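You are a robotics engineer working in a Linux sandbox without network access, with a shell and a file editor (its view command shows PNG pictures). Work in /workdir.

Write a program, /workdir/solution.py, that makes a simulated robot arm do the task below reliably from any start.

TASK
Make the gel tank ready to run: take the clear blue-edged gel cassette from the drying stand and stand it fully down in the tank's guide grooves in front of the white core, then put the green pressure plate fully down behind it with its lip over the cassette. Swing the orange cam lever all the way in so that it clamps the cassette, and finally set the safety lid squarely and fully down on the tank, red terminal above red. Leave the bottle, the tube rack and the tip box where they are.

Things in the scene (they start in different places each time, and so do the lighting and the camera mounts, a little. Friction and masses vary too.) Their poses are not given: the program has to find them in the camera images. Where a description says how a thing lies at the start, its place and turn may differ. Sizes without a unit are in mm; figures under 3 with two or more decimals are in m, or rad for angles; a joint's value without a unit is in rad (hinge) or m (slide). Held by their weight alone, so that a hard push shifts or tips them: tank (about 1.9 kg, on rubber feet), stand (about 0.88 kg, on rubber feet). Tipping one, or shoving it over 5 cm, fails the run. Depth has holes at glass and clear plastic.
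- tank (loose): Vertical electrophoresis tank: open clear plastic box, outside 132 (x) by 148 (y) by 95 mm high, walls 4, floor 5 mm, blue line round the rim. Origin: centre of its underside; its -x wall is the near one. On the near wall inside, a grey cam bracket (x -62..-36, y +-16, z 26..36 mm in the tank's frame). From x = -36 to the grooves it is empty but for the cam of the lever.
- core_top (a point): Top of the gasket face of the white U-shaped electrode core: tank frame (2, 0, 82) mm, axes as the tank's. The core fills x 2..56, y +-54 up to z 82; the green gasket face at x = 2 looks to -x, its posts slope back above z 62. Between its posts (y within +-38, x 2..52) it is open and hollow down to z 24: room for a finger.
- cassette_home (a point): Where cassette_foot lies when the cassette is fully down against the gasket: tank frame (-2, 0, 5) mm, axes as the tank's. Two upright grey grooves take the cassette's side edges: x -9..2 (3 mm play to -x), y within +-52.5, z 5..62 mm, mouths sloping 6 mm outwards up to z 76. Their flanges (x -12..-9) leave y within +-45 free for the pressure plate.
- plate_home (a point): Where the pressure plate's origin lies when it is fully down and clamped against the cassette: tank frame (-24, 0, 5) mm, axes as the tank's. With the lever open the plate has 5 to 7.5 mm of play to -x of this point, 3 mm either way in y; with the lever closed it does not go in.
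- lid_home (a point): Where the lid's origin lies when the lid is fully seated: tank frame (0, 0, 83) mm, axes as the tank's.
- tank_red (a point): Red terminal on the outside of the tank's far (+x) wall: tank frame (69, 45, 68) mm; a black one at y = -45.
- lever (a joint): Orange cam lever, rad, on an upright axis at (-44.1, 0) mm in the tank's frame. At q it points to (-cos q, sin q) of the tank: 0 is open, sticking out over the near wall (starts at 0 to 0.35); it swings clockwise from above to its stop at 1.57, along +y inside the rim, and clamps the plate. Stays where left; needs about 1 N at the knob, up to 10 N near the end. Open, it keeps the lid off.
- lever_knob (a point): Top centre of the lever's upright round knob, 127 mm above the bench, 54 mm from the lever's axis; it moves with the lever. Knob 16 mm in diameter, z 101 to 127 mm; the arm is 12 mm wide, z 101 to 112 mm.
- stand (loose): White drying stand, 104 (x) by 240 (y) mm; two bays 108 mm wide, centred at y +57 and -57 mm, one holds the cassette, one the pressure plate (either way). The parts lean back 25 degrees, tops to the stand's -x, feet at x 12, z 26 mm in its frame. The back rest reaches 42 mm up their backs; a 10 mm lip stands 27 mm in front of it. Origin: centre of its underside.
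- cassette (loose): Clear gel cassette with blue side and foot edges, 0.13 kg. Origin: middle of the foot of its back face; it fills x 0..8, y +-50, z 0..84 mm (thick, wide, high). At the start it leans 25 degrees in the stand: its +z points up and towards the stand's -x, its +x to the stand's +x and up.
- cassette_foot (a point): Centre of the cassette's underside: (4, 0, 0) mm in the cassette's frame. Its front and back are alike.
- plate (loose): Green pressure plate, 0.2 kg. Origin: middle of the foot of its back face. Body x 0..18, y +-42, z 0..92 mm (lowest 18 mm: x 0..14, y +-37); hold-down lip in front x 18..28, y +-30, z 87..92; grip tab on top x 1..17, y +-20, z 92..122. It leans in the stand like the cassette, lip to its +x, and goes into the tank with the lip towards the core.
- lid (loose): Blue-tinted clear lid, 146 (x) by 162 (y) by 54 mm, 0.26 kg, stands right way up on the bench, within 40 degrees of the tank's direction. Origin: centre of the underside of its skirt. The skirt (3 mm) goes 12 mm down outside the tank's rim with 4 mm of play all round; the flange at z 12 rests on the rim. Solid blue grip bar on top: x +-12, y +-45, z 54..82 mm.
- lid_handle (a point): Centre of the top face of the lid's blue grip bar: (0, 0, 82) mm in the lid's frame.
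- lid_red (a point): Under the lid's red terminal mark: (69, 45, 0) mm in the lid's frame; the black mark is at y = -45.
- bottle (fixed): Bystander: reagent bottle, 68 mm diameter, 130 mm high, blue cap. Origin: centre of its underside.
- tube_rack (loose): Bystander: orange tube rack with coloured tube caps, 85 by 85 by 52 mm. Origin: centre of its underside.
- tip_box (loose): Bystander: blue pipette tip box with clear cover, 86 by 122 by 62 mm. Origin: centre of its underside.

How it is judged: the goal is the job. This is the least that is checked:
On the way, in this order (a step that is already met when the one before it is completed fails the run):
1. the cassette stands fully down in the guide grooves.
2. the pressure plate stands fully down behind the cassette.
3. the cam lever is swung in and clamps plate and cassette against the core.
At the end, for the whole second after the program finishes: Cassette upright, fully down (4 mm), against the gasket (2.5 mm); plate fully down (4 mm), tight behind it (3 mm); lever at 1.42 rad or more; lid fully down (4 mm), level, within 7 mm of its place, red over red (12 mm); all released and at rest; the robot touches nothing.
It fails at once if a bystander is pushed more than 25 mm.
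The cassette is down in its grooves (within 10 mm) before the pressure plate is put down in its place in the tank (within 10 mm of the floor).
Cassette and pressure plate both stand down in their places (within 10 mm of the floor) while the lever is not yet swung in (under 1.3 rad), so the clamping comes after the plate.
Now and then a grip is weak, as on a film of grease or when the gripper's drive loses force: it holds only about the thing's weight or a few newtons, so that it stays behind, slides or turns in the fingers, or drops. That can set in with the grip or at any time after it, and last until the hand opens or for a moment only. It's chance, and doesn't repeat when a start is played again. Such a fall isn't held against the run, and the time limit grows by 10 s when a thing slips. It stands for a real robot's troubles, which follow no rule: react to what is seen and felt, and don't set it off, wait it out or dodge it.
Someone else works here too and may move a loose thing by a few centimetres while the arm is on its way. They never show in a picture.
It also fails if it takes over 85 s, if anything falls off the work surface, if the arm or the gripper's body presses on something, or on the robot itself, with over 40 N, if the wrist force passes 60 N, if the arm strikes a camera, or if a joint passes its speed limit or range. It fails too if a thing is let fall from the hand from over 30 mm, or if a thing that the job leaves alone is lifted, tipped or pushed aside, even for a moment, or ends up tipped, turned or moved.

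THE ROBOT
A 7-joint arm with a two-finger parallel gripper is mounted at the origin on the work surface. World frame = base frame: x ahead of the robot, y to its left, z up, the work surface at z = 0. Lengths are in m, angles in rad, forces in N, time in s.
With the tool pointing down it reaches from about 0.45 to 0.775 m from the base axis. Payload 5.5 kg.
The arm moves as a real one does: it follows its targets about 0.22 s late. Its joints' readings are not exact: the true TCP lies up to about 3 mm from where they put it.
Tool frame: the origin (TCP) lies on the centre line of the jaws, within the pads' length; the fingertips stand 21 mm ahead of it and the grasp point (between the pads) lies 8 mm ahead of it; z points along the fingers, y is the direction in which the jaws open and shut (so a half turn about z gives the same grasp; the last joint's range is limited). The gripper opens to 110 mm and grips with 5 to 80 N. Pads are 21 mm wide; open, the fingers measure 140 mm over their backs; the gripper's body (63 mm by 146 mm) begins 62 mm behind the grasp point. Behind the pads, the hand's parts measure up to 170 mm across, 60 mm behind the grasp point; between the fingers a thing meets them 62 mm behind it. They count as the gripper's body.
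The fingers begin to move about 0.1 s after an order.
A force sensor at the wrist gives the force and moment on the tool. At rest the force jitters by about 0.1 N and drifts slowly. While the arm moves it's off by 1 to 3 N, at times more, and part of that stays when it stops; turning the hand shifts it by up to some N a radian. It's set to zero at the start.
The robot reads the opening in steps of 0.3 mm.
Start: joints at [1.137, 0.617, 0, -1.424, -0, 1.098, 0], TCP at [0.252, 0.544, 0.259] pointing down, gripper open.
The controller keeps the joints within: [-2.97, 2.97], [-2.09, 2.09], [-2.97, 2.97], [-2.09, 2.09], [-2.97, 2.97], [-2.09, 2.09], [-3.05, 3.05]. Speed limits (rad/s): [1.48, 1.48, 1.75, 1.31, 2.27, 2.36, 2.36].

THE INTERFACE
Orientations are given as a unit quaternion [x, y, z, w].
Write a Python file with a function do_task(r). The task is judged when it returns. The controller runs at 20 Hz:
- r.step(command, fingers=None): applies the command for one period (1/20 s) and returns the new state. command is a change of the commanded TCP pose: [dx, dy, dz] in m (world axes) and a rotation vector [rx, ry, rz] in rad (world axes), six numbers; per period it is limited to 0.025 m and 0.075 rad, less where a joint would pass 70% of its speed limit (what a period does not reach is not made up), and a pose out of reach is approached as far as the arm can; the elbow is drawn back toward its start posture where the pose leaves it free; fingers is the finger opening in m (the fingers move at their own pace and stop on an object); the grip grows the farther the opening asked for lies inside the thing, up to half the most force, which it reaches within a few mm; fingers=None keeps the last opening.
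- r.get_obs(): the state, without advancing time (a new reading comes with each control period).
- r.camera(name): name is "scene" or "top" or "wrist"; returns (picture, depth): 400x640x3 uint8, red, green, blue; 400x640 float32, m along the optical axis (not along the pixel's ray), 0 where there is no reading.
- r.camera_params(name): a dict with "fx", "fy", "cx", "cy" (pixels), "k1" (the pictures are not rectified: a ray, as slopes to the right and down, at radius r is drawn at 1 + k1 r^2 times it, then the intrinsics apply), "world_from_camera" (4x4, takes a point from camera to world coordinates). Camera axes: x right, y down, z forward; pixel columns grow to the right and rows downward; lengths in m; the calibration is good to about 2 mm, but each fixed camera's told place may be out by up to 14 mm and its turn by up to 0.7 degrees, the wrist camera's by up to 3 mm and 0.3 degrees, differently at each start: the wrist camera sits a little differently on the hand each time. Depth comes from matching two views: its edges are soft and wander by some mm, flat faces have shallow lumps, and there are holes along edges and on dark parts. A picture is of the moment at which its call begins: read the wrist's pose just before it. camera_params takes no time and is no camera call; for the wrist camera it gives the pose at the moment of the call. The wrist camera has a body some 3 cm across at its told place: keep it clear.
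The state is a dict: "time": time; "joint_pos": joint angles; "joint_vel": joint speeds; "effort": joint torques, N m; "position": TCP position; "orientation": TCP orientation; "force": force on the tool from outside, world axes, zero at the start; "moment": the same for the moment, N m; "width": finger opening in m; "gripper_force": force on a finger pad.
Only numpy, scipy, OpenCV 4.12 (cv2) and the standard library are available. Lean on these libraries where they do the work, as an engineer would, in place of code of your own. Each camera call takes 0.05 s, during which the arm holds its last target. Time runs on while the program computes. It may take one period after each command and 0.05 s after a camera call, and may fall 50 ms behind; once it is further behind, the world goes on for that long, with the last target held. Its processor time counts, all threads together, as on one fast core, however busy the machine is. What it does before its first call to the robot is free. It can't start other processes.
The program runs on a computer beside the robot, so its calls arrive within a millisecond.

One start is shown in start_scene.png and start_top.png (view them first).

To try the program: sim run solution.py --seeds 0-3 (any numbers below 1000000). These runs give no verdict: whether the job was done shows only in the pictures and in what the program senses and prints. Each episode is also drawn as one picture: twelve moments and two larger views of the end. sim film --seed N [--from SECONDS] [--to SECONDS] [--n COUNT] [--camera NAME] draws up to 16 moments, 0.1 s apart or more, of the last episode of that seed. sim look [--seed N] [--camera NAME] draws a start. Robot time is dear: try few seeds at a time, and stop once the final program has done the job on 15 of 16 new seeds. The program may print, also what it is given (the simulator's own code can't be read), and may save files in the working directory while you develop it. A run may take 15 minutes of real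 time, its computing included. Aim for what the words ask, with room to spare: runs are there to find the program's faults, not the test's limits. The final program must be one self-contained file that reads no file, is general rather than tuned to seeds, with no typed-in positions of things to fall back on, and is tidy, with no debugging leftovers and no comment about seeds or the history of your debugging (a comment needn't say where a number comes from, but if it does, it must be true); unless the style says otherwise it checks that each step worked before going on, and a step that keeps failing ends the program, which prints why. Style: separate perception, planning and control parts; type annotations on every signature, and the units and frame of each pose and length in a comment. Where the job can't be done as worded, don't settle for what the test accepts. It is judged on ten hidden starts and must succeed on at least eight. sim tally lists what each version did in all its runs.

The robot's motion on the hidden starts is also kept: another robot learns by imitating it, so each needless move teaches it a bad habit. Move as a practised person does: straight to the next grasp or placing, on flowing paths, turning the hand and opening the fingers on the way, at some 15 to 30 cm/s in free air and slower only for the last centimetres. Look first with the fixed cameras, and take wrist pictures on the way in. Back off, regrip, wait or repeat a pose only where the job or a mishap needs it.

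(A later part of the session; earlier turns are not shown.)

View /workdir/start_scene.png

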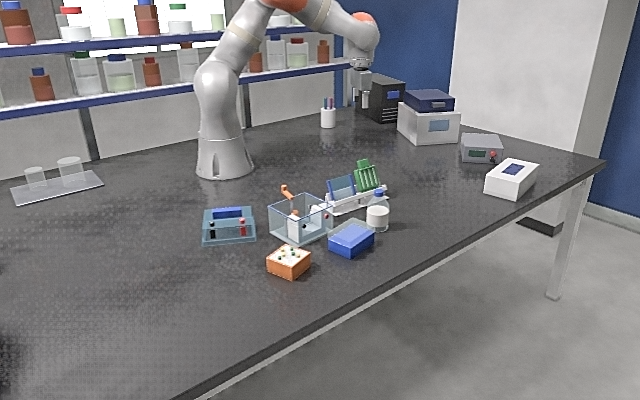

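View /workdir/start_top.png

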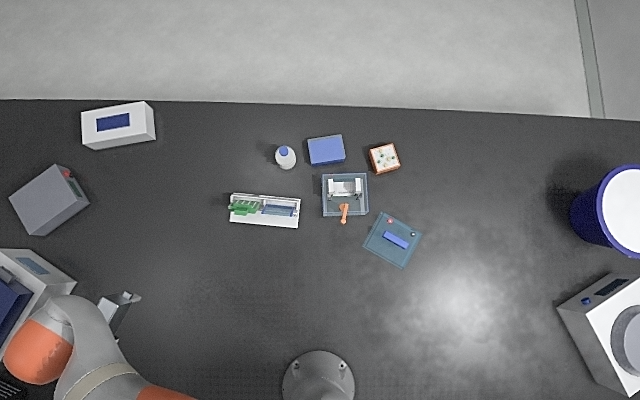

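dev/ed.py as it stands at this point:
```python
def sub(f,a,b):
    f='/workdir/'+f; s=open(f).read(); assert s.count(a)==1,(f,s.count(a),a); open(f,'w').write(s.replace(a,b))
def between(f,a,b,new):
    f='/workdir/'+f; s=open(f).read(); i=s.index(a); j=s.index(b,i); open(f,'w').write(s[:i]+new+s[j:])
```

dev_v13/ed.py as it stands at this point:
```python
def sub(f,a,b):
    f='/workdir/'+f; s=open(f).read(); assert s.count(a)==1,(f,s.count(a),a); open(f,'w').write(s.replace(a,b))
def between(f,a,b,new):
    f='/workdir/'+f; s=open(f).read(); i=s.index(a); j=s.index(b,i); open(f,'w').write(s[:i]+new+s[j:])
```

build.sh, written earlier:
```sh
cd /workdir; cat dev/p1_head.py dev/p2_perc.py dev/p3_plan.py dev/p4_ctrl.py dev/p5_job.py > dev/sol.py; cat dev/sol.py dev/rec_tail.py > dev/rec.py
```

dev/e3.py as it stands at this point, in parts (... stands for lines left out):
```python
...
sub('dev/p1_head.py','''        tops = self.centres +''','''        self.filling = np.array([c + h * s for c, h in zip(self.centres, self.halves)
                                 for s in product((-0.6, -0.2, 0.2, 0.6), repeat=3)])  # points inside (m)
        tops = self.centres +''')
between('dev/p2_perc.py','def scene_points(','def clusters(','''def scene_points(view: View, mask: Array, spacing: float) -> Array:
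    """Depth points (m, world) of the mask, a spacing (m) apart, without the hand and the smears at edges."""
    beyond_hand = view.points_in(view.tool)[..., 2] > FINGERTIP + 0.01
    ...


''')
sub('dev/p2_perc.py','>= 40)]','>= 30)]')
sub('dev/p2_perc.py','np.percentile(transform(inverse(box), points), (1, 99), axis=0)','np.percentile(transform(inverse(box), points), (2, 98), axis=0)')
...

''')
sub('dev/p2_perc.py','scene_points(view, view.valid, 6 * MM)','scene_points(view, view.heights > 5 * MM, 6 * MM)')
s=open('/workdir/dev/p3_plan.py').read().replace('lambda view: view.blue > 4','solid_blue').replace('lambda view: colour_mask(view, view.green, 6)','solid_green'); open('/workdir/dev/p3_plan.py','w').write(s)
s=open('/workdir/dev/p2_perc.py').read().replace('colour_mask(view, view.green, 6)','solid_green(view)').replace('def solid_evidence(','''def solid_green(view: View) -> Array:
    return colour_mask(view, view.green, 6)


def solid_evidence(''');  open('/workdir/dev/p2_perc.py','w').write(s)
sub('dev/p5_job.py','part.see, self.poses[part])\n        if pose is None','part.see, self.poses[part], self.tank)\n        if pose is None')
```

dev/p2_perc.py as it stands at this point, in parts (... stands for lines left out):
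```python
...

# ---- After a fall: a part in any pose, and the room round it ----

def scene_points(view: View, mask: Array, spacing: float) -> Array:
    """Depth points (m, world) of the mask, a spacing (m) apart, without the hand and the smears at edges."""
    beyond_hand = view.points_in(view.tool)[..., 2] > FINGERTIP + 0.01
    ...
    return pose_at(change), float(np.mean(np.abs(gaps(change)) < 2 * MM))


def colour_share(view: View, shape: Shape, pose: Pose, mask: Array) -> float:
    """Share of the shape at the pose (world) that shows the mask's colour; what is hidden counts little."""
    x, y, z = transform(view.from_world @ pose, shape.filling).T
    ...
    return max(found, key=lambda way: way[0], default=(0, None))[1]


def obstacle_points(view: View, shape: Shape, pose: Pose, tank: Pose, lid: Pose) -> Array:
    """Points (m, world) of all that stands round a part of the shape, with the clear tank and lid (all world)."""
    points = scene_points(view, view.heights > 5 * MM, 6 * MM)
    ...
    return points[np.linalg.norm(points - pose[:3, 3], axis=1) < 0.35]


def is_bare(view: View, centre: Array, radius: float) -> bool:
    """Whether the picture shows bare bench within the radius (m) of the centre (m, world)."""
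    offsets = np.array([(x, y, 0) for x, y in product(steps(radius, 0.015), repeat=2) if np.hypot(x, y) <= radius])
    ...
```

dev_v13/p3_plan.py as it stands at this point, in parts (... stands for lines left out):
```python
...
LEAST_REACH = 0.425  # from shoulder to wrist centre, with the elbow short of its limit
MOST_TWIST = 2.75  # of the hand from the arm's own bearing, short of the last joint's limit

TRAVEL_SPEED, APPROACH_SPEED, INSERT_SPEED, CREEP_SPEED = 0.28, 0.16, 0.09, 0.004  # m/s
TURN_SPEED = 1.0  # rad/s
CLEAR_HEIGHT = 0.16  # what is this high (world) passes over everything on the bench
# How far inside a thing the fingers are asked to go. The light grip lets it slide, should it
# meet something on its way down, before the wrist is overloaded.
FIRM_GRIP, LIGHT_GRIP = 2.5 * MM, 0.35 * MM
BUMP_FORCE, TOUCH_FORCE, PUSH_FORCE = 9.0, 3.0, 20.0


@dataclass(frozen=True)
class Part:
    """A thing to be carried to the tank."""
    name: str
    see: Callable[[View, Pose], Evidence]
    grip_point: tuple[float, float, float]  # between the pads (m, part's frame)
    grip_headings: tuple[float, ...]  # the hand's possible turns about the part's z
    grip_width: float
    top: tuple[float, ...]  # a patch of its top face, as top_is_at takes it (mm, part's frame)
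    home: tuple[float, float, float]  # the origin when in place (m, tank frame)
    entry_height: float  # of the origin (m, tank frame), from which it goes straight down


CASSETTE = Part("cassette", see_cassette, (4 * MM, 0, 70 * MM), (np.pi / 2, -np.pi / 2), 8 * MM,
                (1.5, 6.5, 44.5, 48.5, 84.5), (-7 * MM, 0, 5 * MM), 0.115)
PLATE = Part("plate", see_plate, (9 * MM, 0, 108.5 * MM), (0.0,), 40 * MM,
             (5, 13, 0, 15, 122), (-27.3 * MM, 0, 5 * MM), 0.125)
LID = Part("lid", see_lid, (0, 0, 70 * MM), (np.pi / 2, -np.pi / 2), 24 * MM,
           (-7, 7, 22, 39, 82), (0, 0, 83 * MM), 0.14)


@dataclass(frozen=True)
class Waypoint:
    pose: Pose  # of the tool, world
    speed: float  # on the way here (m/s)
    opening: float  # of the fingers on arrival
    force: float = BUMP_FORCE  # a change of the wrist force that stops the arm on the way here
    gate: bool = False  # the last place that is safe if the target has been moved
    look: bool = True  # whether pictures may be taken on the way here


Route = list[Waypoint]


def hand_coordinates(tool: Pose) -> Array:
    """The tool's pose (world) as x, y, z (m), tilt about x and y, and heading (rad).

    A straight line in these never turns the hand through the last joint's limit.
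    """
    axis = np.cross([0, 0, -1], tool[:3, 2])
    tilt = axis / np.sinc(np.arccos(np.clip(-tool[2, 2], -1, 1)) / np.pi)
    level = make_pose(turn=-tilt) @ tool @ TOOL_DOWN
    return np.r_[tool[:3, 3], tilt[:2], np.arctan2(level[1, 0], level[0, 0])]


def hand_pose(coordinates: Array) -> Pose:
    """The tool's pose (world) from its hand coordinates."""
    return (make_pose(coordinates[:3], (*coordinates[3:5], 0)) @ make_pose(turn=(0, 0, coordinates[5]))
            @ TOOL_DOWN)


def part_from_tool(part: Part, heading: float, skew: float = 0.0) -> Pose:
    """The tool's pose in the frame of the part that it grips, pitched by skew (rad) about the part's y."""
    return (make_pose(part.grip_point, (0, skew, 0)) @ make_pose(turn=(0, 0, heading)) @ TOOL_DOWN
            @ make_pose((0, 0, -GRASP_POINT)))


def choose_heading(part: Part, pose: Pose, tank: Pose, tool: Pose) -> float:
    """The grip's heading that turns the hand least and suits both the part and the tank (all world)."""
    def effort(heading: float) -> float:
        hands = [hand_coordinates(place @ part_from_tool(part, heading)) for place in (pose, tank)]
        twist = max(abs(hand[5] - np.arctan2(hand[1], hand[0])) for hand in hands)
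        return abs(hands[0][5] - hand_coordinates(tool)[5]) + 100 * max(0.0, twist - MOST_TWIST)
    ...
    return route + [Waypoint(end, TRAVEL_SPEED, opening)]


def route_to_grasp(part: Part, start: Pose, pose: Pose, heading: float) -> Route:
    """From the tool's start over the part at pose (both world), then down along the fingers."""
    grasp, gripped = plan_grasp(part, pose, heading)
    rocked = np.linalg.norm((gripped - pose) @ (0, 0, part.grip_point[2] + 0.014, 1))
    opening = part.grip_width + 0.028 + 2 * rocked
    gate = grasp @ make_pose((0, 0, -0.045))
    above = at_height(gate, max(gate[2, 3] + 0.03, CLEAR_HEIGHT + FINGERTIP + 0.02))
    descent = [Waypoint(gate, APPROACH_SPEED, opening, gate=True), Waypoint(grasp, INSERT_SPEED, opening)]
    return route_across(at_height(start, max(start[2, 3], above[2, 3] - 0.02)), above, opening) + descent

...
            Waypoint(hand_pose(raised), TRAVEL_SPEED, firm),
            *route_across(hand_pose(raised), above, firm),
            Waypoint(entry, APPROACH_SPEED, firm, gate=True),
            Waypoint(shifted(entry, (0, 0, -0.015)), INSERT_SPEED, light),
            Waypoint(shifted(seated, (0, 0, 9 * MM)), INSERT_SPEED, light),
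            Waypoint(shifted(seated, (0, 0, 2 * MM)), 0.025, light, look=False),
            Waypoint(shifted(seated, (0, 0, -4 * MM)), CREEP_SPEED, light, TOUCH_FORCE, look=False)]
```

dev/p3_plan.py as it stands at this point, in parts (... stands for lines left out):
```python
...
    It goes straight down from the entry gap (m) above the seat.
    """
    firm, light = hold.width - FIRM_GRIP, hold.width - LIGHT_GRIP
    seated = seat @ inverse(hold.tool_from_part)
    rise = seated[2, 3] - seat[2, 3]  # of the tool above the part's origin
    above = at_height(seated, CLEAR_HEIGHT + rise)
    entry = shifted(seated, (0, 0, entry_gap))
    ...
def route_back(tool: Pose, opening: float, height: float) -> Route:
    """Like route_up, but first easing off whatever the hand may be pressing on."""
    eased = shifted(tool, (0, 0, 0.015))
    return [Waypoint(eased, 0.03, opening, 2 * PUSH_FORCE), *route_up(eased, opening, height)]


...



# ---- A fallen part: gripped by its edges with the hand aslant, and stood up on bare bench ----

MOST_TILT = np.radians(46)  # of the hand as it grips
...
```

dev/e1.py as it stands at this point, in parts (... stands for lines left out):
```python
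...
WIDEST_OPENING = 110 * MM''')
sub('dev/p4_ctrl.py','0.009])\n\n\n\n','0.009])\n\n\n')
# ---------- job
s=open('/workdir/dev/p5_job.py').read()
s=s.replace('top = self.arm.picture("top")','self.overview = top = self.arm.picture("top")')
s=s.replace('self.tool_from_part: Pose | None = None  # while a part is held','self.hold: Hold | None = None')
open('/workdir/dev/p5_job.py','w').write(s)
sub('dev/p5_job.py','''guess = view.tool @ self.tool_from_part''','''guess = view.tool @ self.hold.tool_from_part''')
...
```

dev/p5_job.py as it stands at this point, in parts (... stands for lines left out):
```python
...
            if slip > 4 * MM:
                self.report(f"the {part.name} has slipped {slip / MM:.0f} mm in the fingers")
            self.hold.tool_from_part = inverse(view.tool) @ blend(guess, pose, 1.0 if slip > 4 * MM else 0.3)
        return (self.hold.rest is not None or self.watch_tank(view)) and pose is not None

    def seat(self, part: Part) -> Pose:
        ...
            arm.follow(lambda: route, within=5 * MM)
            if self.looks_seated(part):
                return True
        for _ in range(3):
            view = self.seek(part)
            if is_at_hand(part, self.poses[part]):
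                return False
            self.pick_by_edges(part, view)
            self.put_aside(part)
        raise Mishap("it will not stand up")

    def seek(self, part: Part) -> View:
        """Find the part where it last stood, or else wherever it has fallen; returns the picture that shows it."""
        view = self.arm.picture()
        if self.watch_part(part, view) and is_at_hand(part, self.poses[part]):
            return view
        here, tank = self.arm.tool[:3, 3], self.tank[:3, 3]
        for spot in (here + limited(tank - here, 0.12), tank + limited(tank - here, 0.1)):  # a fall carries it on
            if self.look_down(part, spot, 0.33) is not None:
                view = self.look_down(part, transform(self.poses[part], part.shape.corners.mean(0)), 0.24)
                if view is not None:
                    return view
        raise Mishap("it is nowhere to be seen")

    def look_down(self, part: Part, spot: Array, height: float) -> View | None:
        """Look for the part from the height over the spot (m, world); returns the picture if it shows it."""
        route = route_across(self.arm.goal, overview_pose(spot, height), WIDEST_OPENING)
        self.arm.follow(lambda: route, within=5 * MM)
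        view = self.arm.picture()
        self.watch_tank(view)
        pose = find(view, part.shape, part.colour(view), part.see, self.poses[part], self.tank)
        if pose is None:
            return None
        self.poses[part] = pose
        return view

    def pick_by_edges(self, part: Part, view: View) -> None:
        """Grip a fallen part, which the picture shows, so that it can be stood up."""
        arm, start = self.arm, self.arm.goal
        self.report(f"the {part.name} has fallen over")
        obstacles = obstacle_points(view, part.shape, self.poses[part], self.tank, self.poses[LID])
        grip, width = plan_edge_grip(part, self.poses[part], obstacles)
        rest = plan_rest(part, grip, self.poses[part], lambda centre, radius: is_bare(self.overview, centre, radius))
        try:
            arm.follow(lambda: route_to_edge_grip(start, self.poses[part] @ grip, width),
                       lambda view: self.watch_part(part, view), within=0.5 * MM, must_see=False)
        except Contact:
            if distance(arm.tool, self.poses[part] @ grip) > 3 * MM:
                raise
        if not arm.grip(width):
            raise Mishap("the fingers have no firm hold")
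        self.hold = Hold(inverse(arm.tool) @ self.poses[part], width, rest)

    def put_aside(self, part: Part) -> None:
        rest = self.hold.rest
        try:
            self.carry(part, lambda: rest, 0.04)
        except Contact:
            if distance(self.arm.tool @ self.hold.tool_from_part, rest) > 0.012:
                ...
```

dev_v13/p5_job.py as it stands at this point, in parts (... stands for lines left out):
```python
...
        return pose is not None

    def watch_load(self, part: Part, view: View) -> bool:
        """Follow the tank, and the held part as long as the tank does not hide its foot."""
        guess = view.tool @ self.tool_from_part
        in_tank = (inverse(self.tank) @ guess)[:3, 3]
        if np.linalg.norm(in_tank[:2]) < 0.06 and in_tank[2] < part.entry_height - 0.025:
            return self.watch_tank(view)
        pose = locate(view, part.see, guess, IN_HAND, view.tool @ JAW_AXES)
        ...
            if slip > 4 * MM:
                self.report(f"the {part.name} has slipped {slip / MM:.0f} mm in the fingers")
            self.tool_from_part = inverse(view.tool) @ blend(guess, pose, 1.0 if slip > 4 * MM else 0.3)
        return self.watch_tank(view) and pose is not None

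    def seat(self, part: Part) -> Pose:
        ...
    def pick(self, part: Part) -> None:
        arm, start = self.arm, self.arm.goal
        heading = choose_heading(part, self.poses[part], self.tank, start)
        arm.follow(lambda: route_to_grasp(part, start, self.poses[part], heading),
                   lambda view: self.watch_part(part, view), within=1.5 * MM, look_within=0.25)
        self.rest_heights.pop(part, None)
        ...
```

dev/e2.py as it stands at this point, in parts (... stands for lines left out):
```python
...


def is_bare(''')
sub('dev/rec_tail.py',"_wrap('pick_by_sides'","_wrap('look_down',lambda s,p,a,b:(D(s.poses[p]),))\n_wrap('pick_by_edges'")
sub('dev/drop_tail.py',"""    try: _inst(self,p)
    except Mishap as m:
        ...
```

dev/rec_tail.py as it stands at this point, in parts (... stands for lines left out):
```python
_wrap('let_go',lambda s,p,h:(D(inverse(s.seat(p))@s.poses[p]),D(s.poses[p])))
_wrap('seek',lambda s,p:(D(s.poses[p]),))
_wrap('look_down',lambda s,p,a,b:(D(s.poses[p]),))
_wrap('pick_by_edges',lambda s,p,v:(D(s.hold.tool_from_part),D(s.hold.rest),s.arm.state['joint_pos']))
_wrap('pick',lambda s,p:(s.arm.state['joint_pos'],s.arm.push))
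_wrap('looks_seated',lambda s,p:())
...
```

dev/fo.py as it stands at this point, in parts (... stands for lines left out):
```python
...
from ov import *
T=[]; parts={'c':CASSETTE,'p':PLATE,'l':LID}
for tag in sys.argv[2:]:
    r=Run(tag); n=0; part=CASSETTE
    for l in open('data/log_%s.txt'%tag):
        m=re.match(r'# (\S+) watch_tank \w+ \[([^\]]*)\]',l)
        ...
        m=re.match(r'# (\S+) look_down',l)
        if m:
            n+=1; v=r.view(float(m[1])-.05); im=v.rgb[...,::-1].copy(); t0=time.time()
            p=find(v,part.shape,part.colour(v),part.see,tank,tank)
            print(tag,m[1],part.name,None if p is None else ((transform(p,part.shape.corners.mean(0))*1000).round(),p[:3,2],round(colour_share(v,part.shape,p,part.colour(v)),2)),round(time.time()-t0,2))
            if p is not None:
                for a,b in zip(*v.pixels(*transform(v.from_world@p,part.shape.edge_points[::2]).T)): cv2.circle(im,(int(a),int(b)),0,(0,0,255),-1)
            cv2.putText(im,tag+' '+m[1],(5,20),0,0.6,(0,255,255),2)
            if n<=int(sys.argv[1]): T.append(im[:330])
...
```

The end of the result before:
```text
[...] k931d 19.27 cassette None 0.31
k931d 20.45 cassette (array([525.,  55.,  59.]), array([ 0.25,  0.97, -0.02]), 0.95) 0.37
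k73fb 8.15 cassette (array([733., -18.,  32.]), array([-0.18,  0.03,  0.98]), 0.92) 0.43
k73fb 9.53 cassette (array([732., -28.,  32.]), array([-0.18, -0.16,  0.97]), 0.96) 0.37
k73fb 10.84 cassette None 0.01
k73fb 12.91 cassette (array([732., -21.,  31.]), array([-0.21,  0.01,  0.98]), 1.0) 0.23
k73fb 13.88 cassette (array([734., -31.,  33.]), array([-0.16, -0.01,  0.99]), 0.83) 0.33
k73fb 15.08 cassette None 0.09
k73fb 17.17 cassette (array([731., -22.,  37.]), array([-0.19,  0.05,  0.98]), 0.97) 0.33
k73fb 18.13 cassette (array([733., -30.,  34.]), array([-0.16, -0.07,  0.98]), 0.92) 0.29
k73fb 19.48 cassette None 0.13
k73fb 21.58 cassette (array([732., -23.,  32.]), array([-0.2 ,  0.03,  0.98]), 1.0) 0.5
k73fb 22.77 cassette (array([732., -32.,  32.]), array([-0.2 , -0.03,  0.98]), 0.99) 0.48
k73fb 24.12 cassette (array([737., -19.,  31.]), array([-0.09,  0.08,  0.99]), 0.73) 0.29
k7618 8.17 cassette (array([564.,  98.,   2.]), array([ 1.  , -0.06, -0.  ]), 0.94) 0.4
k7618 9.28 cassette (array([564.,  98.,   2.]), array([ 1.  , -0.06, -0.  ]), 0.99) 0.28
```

```bash
cd /workdir/dev && cat > e4.py <<'E'
from ed import *
# a Look bundles what perception needs to know of a part
between('dev/p2_perc.py','def colour_share(','def obstacle_points','''def share_on(view: View, shape: Shape, pose: Pose, mask: Array) -> float:
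    """Share of the shape at the pose (world) that falls on the mask; what is hidden counts little."""
    x, y, z = transform(view.from_world @ pose, shape.filling).T
    index, inside = view.index(x, y, z)
    on_mask, depth = inside & mask.ravel()[index], view.depth.ravel()[index]
    hidden = ~on_mask & (~inside | ((depth > 0) & (depth < z - 0.012)))
    return float(on_mask.sum() / (len(z) - 0.7 * hidden.sum()))


def find(view: View, looks: Looks, last: Pose, tank: Pose) -> Pose | None:
    """Pose (world) of a part however it lies, in or about the tank (world), or None.

    Of poses that look alike, it gives the one turned least from the last (world).
    """
    mask = cv2.morphologyEx(looks.colour(view).astype(np.uint8), cv2.MORPH_CLOSE, kernel(5)) > 0
    points = scene_points(view, cv2.erode(mask.astype(np.uint8), kernel(3)) > 0, 3 * MM)
    points = points[TANK_BOX.gap(transform(inverse(tank), points)) > 3 * MM]

    def likeness(pose: Pose) -> float:
        holes = 1.0 if looks.clear is None else share_on(view, looks.clear, pose, ~view.valid)
        return share_on(view, looks.solid, pose, mask) * min(1.0, holes + 0.2)

    def merit(pose: Pose, share: float) -> float:
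        return share + likeness(pose) - 0.02 * np.linalg.norm(turn_between(last, pose))

    ways = [settle(looks.solid, thinned(group, 80), guess)
            for group in clusters(points) for guess in ways_to_lie(looks.solid, group, view.camera[:3, 3])]
    found = []
    for guess, share in sorted(ways, key=lambda way: -merit(*way))[:4]:
        middle = make_pose(transform(guess, looks.solid.corners.mean(0)))
        pose, agreement = fit(view, looks.see(view, guess), guess, middle, DISTURBED)
        if agreement > 0.6 and likeness(pose) > 0.7:
            found.append((agreement + merit(pose, share), pose))
    return max(found, key=lambda way: way[0], default=(0, None))[1]


''')
sub('dev/p2_perc.py','def scene_points(','''@dataclass(frozen=True)
class Looks:
    """What a part is known by."""
    see: Callable[[View, Pose], Evidence]
    colour: Callable[[View], Array]  # mask of the pixels that may be its solid's
    solid: Shape  # gives depth
    clear: Shape | None  # leaves a hole in the depth


def scene_points(''')
between('dev/p2_perc.py','def obstacle_points','def is_bare','''def obstacle_points(view: View, looks: Looks, pose: Pose, tank: Pose, lid: Pose) -> Array:
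    """Points (m, world) of a part at the pose and all round it, the clear tank and lid too (all world)."""
    seen = scene_points(view, view.heights > 5 * MM, 6 * MM)
    points = np.vstack([seen[looks.solid.gap(transform(inverse(pose), seen)) > 6 * MM],
                        transform(pose, looks.solid.edge_points), transform(tank, TANK_BOX.edge_points),
                        transform(lid, LID_COVER.edge_points)])
    return points[np.linalg.norm(points - pose[:3, 3], axis=1) < 0.35]


''')
between('dev/p3_plan.py','@dataclass(frozen=True)\nclass EdgeGrip','@dataclass\nclass Hold','''@dataclass(frozen=True)
class Pinch:
    """A place at which a fallen part can be gripped."""
    y: float  # mm, part's frame
    z: float  # mm, part's frame
    jaws: str  # the part's axis along which they shut
    width: float  # between the pads (mm)


@dataclass(frozen=True)
class Part:
    """A thing to be carried to the tank."""
    name: str
    looks: Looks
    grip_point: tuple[float, float, float]  # between the pads (m, part's frame)
    grip_headings: tuple[float, ...]  # the hand's possible turns about the part's z
    grip_width: float
    top: tuple[float, ...]  # a patch of its top face, as top_is_at takes it (mm, part's frame)
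    home: tuple[float, float, float]  # the origin when in place (m, tank frame)
    entry_gap: float  # above its home, from which it goes straight down
    pinches: tuple[Pinch, ...] = ()


CASSETTE = Part(
    "cassette", Looks(see_cassette, solid_blue, CASSETTE_EDGES, CASSETTE_PANE),
    grip_point=(4 * MM, 0, 70 * MM), grip_headings=(np.pi / 2, -np.pi / 2), grip_width=8 * MM,
    top=(1.5, 6.5, 44.5, 48.5, 84.5), home=(-7 * MM, 0, 5 * MM), entry_gap=0.11,
    pinches=(*(Pinch(0, z, "y", 100) for z in (68, 45, 20)), *(Pinch(y, 42, "z", 84) for y in (0, -30, 30)),
             *(Pinch(y, 74, "x", 8) for y in (0, -38, 38))))
PLATE = Part(
    "plate", Looks(see_plate, solid_green, PLATE_BODY, None),
    grip_point=(9 * MM, 0, 108.5 * MM), grip_headings=(0.0,), grip_width=40 * MM,
    top=(5, 13, 0, 15, 122), home=(-27.3 * MM, 0, 5 * MM), entry_gap=0.12,
    pinches=(Pinch(0, 111.5, "y", 40), Pinch(0, 72, "y", 84), Pinch(0, 38, "y", 84), Pinch(0, 112, "x", 16)))
LID = Part(
    "lid", Looks(see_lid, solid_blue, LID_BAR, LID_COVER),
    grip_point=(0, 0, 70 * MM), grip_headings=(np.pi / 2, -np.pi / 2), grip_width=24 * MM,
    top=(-7, 7, 22, 39, 82), home=(0, 0, 83 * MM), entry_gap=0.057)


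''')
sub('dev/p3_plan.py','''TRAVEL_SPEED, APPROACH_SPEED, INSERT_SPEED, CREEP_SPEED = 0.28, 0.16, 0.09, 0.004  # m/s''','''TRAVEL_SPEED, APPROACH_SPEED, INSERT_SPEED, WARY_SPEED, CREEP_SPEED = 0.28, 0.16, 0.09, 0.035, 0.004  # m/s''')
sub('dev/p3_plan.py','''pose: Pose, heading: float) -> Route:
    """From the tool's start over the part at pose (both world), then down along the fingers."""''','''pose: Pose, heading: float, speed: float) -> Route:
    """From the tool's start over the part at pose (both world), then along the fingers at the speed (m/s)."""''')
sub('dev/p3_plan.py','Waypoint(grasp, INSERT_SPEED, opening)]','Waypoint(grasp, speed, opening)]')
sub('dev/p3_plan.py','opening = part.grip_width + 0.028 + 2 * rocked','opening = part.grip_width + GRASP_ROOM + 2 * rocked')
sub('dev/p3_plan.py','# How far inside a thing','GRASP_ROOM = 28 * MM  # by which the fingers are opened wider than a part on the way to it\n# How far inside a thing')
sub('dev/p3_plan.py','''    seated = seat @ inverse(hold.tool_from_part)
''','''    speed = INSERT_SPEED if hold.rest is None else WARY_SPEED
    seated = seat @ inverse(hold.tool_from_part)
''')
sub('dev/p3_plan.py','(0, 0, -0.015)), INSERT_SPEED, light)','(0, 0, -0.015)), speed, light)')
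sub('dev/p3_plan.py','(0, 0, 9 * MM)), INSERT_SPEED, light)','(0, 0, 9 * MM)), speed, light)')
sub('dev/p3_plan.py','Waypoint(eased, 0.03, opening','Waypoint(eased, WARY_SPEED, opening')
s=open('/workdir/dev/p3_plan.py').read(); s=s[:s.index('# ---- A fallen part')]+'''# ---- A fallen part: pinched with the hand aslant, and stood up on bare bench ----

PICK_TILT, REST_TILT = np.radians(46), np.radians(66)  # the most for the hand, as it takes and leaves a part
REST_RADIUS = 0.55  # from the base axis, where a part is stood up
JAW_TURNS = {"x": (0, 0, np.pi / 2), "y": (0, 0, 0), "z": (np.pi / 2, 0, 0)}  # turn y to that axis


def overview_pose(spot: Array, height: float) -> Pose:
    """The tool (world) pointing down from the height over the spot (m, world), or as near as is easy to reach."""
    radius = np.linalg.norm(spot[:2])
    return hand_pose(np.r_[spot[:2] * np.clip(radius, 0.5, 0.72) / radius, height, 0, 0, 0])


def clear_of(width: float) -> float:
    """The finger opening (m) that lets a thing of the width (m) in or out."""
    return min(width + 0.013, WIDEST_OPENING)


def is_reachable(tool: Pose, most_tilt: float) -> bool:
    """Whether the arm can take the tool's pose (world), tilted by no more than so much (rad)."""
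    return -tool[2, 2] > np.cos(most_tilt) and twist(tool) < MOST_TWIST and LEAST_REACH < reach(tool) < MOST_REACH


def way_out(grasp: Pose) -> Array:
    """The steepest direction (world) that takes the jaws straight off what they grasp (world)."""
    up = (0, 0, 1) - grasp[2, 1] * grasp[:3, 1]
    return up / np.linalg.norm(up)


def has_room(grasp: Pose, opening: float, obstacles: Array) -> bool:
    """Whether the open (m) hand can come down to the grasp (world) past the obstacles (points; m, world)."""
    from_world = inverse(grasp)
    far_below = transform(from_world, grasp[:3, 3] - 100 * way_out(grasp))
    return np.sum(hand_shape(opening).cast(far_below, transform(from_world, obstacles)) < 1) < 3


def is_at_hand(part: Part, pose: Pose, obstacles: Array) -> bool:
    """Whether the part (world) can be picked in the usual way amid the obstacles (points; m, world)."""
    grasps = [pose @ part_from_tool(part, heading) for heading in part.grip_headings]
    return pose[2, 2] > np.cos(PICK_TILT) and any(
        twist(grasp) < MOST_TWIST and has_room(grasp, part.grip_width + GRASP_ROOM, obstacles) for grasp in grasps)


def pinch_grip(part: Part, pinch: Pinch, heading: float, skew: float) -> Pose:
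    """The tool's pose (part's frame) at the pinch, at a heading and pitched by skew about the jaws (rad)."""
    x = part.grip_point[0]
    if pinch.jaws != "x":  # the fingertips must stop short of the face that the part lies on
        tip_corner = (FINGERTIP - GRASP_POINT) * abs(np.sin(skew)) + PAD_WIDTH / 2 * abs(np.cos(skew))
        x += np.sign(skew) * (tip_corner - x + 1.2 * MM)
    return make_pose((x, pinch.y * MM, pinch.z * MM), JAW_TURNS[pinch.jaws]) @ from_above(heading, skew)


def rest_posture(part: Part, grip: Pose) -> Pose | None:
    """How (bench frame) the hand at the grip (part's frame) can leave the part: upright, else lying, else None."""
    hand = transform(grip, hand_shape(WIDEST_OPENING).corners)
    if -grip[2, 2] > np.cos(REST_TILT) and hand[:, 2].min() > 0.015:
        return np.eye(4)
    if abs(grip[0, 2]) > np.cos(REST_TILT):
        lying = make_pose(turn=(0, np.sign(grip[0, 2]) * np.pi / 2, 0))
        return at_height(lying, -transform(lying, part.looks.solid.corners)[:, 2].min())
    return None


def plan_pinch(part: Part, pose: Pose, obstacles: Array) -> tuple[Pose, float]:
    """The tool's pose (part's frame) and the width (m) for gripping the fallen part (world).

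    The hand lies as nearly along the part as its reach and the obstacles (points; m, world) allow.
    """
    options = []
    for pinch, heading, skew in product(part.pinches, (0, np.pi), steps(np.radians(150), np.radians(7.5))):
        grip = pinch_grip(part, pinch, heading, skew)
        posture = rest_posture(part, grip) if is_reachable(pose @ grip, PICK_TILT) else None
        if posture is not None:
            tilt = np.arccos(np.clip(-(posture @ grip)[2, 2], -1, 1))
            effort = tilt + 2 * (1 - posture[2, 2]) + 0.01 * twist(pose @ grip) - pinch.z * MM
            options.append((effort, grip, pinch.width * MM))
    for _, grip, width in sorted(options, key=lambda option: option[0]):
        if has_room(pose @ grip, clear_of(width), obstacles):
            return grip, width
    raise Mishap("there is no room to grip it where it lies")


def plan_rest(part: Part, grip: Pose, near: Pose, bare: Callable[[Array, float], bool]) -> Pose:
    """Where (world) to leave a part held at the grip (part's frame), as near (world) as the bench is bare.

    If it has to be laid down, that is across the arm's direction, where the hand has room to lean next time.
    """
    posture = rest_posture(part, grip)
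    rests = [make_pose(turn=(0, 0, bearing)) @ make_pose((REST_RADIUS, 0, 0), (0, 0, turn)) @ posture
             for bearing, turn in product(steps(1.3, 0.1), (np.pi / 2, -np.pi / 2, 0)) if turn or posture[2, 2] > 0.5]
    for rest in sorted(rests, key=lambda rest: distance(rest, near)):
        spots = [rest[:3, 3], transform(rest @ grip, 0.7 * WRIST_CENTRE), transform(rest, np.array([0, 0, 0.2]))]
        if is_reachable(rest @ grip, REST_TILT) and all(bare(spot * (1, 1, 0), 0.11) for spot in spots):
            return rest
    raise Mishap("there is no bare bench to stand it up on")


def route_to_pinch(start: Pose, grasp: Pose, width: float) -> Route:
    """From start across and slowly down to the grasp (both world) on a width (m)."""
    opening, gate = clear_of(width), shifted(grasp, 0.06 * way_out(grasp))
    return [*route_across(start, at_height(gate, max(gate[2, 3] + 0.02, CLEAR_HEIGHT + 0.04)), opening),
            Waypoint(gate, INSERT_SPEED, opening, gate=True),
            Waypoint(shifted(grasp, 3 * MM * way_out(grasp)), WARY_SPEED, opening),
            Waypoint(grasp, CREEP_SPEED, opening, TOUCH_FORCE, look=False)]


'''
open('/workdir/dev/p3_plan.py','w').write(s)
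s=open('/workdir/dev/p5_job.py').read().replace('part.see,','part.looks.see,'); open('/workdir/dev/p5_job.py','w').write(s)
sub('dev/p5_job.py','return (self.hold.rest is not None or self.watch_tank(view)) and pose is not None','return self.watch_tank(view) and pose is not None')
sub('dev/p5_job.py','''        """Follow the tank, and the held part as long as the tank does not hide its foot."""
''','''        """Follow the tank, and the held part as long as the tank does not hide its foot."""
        if self.hold.rest is not None:  # too little of a pinched part shows
            return True
''')
sub('dev/p5_job.py','''        arm.follow(lambda: route_to_grasp(part, start, self.poses[part], heading),''','''        speed = INSERT_SPEED if part in self.rest_heights else WARY_SPEED
        arm.follow(lambda: route_to_grasp(part, start, self.poses[part], heading, speed),''')
between('dev/p5_job.py','        for _ in range(3):\n            view = self.seek','    def put_aside','''        for _ in range(3):
            if self.watch_part(part, arm.picture()) and is_at_hand(part, self.poses[part], np.zeros((0, 3))):
                return False
            view = self.seek(part)
            obstacles = obstacle_points(view, part.looks, self.poses[part], self.tank, self.poses[LID])
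            if is_at_hand(part, self.poses[part], obstacles if part.pinches else np.zeros((0, 3))):
                return False
            self.pinch(part, obstacles)
            self.put_aside(part)
        raise Mishap("it will not stand up")

    def seek(self, part: Part) -> View:
        """Find the part wherever it has fallen; returns the picture that shows it."""
        here, tank = self.arm.tool[:3, 3], self.tank[:3, 3]
        # A fall carries it on toward the tank. The hand keeps beyond it, so as not to see it edge-on.
        for onward, beyond in ((0.1, 0.03), (0.22, 0.11)):
            if self.look_down(part, here + limited(tank - here, onward) + (beyond, 0, 0), 0.33) is not None:
                middle = transform(self.poses[part], part.looks.solid.corners.mean(0))
                view = self.look_down(part, middle + (0.04, 0, 0), 0.25)
                if view is not None:
                    return view
        raise Mishap("it is nowhere to be seen")

    def look_down(self, part: Part, spot: Array, height: float) -> View | None:
        """Look for the part from the height over the spot (m, world); returns the picture if it shows it."""
        route = route_across(self.arm.goal, overview_pose(spot, height), WIDEST_OPENING)
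        self.arm.follow(lambda: route, within=5 * MM)
        view = self.arm.picture()
        self.watch_tank(view)
        pose = find(view, part.looks, self.poses[part], self.tank)
        if pose is None:
            return None
        self.poses[part] = pose
        return view

    def pinch(self, part: Part, obstacles: Array) -> None:
        """Grip a fallen part amid the obstacles (points; m, world) so that it can be stood up."""
        arm, start = self.arm, self.arm.goal
        self.report(f"the {part.name} has to be stood up")
        grip, width = plan_pinch(part, self.poses[part], obstacles)
        rest = plan_rest(part, grip, self.poses[part], lambda centre, radius: is_bare(self.overview, centre, radius))
        try:
            arm.follow(lambda: route_to_pinch(start, self.poses[part] @ grip, width),
                       lambda view: self.watch_part(part, view), within=0.5 * MM, must_see=False)
        except Contact:
            if distance(arm.tool, self.poses[part] @ grip) > 3 * MM:
                raise
        if not arm.grip(width):
            raise Mishap("the fingers have no firm hold")
        self.hold = Hold(inverse(arm.tool) @ self.poses[part], width, rest)

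''')
sub('dev/p5_job.py','lambda: rest, 0.04)','lambda: rest, 0.035)')
sub('dev/rec_tail.py',"_wrap('pick_by_edges'","_wrap('pinch'")
sub('dev/fo.py','find(v,part.shape,part.colour(v),part.see,tank,tank)','find(v,part.looks,tank,tank)')
sub('dev/fo.py',"part.shape.corners.mean(0))*1000).round(),p[:3,2],round(colour_share(v,part.shape,p,part.colour(v)),2)),round(time.time()-t0,2))","""part.looks.solid.corners.mean(0))*1000).round(),p[:3,2]),round(time.time()-t0,2),end=' ')
            if p is not None:
                t0=time.time(); ob=obstacle_points(v,part.looks,p,tank,survey_lid(r.view(0),tank)); print(len(ob),'at hand',is_at_hand(part,p,ob),end=' ')
                try:
                    g,w=plan_pinch(part,p,ob); rest=plan_rest(part,g,p,lambda c,x:is_bare(r.view(0),c,x)); print((g[:3,3]*1000).round(),g[:3,2],w,DD(rest),round(time.time()-t0,2),end='')
                except Mishap as e: print(e,end='')
            print()""")
sub('dev/fo.py','part.shape.edge_points','part.looks.solid.edge_points')
sub('dev/fo.py','r=Run(tag); n=0','r=Run(tag); top=r.view(0); n=0')
s=open('/workdir/dev/fo.py').read().replace('(r.view(0),','(top,'); open('/workdir/dev/fo.py','w').write(s)
E
python3 e4.py; sh build.sh; cd ..;  python3 dev/fo.py 3 k978b k931d k73fb k7618
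```

```text
k978b 10.25 cassette (array([ 578., -248.,    5.]), array([-0.1 ,  0.99, -0.07])) 0.2 2286 at hand False [-14. -30.  42.] [ 1.  0. -0.] 0.084 [ 199.3 -512.6    8.2  -16.7   88.9   16.7] 2.02
k978b 11.25 cassette (array([ 579., -247.,    5.]), array([-0.11,  0.99, -0.06])) 0.18 2380 at hand False [-17. -33.  42.] [ 0.92  0.38 -0.  ] 0.084 [ 199.3 -512.6    8.2  -16.7   88.9   16.7] 2.82
k978b 13.70 cassette None 0.24 
k978b 15.54 cassette None 0.56 
k978b 18.07 cassette (array([ 577., -248.,    5.]), array([-0.11,  0.99, -0.07])) 0.35 2471 at hand False there is no room to grip it where it lies
k978b 21.43 cassette (array([ 578., -248.,    5.]), array([-0.11,  0.99, -0.07])) 0.52 2466 at hand False [-17. -34.  42.] [ 0.87  0.5  -0.  ] 0.084 [ 199.3 -512.6    8.2  -16.7   88.9   16.7] 2.94
k978b 22.62 cassette (array([ 579., -248.,    8.]), array([-0.13,  0.99, -0.04])) 0.18 2415 at hand False [24. 32. 42.] [-0.97 -0.26  0.  ] 0.084 [ 199.3 -512.6    0.2 -115.7  -21.7 -115.7] 2.33
k978b 25.06 cassette None 0.56 
k978b 27.42 cassette (array([ 579., -247.,    5.]), array([-0.11,  0.99, -0.06])) 0.15 2372 at hand False [-15. -31.  42.] [ 0.99  0.13 -0.  ] 0.084 [ 199.3 -512.6    8.2  -16.7   88.9   16.7] 2.0
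k978b 31.02 cassette (array([ 577., -253.,   -6.]), array([-0.05,  1.  , -0.08])) 0.31 2451 at hand False [24.  0. 73.] [-0.79  0.   -0.61] 0.1 [ 383.2 -394.5    0.    -0.    -0.  -135.8] 1.86
k978b 32.20 cassette (array([ 579., -247.,    5.]), array([-0.11,  0.99, -0.07])) 0.22 2434 at hand False [-17. -33.  42.] [ 0.92  0.38 -0.  ] 0.084 [ 199.3 -512.6    8.2  -16.7   88.9   16.7] 3.12
k931d 9.40 cassette None 0.41 
k931d 10.53 cassette (array([525.,  54.,  59.]), array([ 0.24,  0.97, -0.02])) 0.54 4722 at hand False there is no room to grip it where it lies
k931d 12.70 cassette None 0.61 
k931d 13.87 cassette (array([525.,  55.,  53.]), array([ 0.24,  0.97, -0.02])) 0.74 4555 at hand False there is no room to grip it where it lies
k931d 15.97 cassette (array([524.,  55.,  52.]), array([ 0.23,  0.97, -0.  ])) 0.35 5019 at hand False there is no room to grip it where it lies
k931d 17.02 cassette (array([523.,  55.,  52.]), array([ 0.23,  0.97, -0.01])) 0.61 4683 at hand False there is no room to grip it where it lies
k931d 19.27 cassette (array([530.,  79.,  52.]), array([-0.24, -0.97,  0.01])) 0.48 4752 at hand False there is no room to grip it where it lies
k931d 20.45 cassette (array([525.,  55.,  59.]), array([ 0.25,  0.97, -0.02])) 0.62 4588 at hand False there is no room to grip it where it lies
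k73fb 8.15 cassette None 0.51 
k73fb 9.53 cassette None 0.56 
k73fb 10.84 cassette None 0.01 
k73fb 12.91 cassette None 0.37 
k73fb 13.88 cassette None 0.55 
k73fb 15.08 cassette None 0.17 
k73fb 17.17 cassette None 0.57 
k73fb 18.13 cassette None 0.5 
k73fb 19.48 cassette None 0.19 
k73fb 21.58 cassette None 0.59 
k73fb 22.77 cassette None 0.47 
k73fb 24.12 cassette None 0.34 
k7618 8.17 cassette (array([564.,  98.,   2.]), array([ 1.  , -0.06, -0.  ])) 0.81 4220 at hand False [-15.   0.  69.] [ 0.99  0.   -0.13] 0.1 [525.4 162.5   8.2 -81.7  60.3  81.7] 1.64
k7618 9.28 cassette (array([564.,  98.,   2.]), array([ 1.  , -0.06, -0.  ])) 0.31 3942 at hand False [-16.   0.  70.] [ 0.97  0.   -0.26] 0.1 [525.4 162.5   8.2 -81.7  60.3  81.7] 1.44
```

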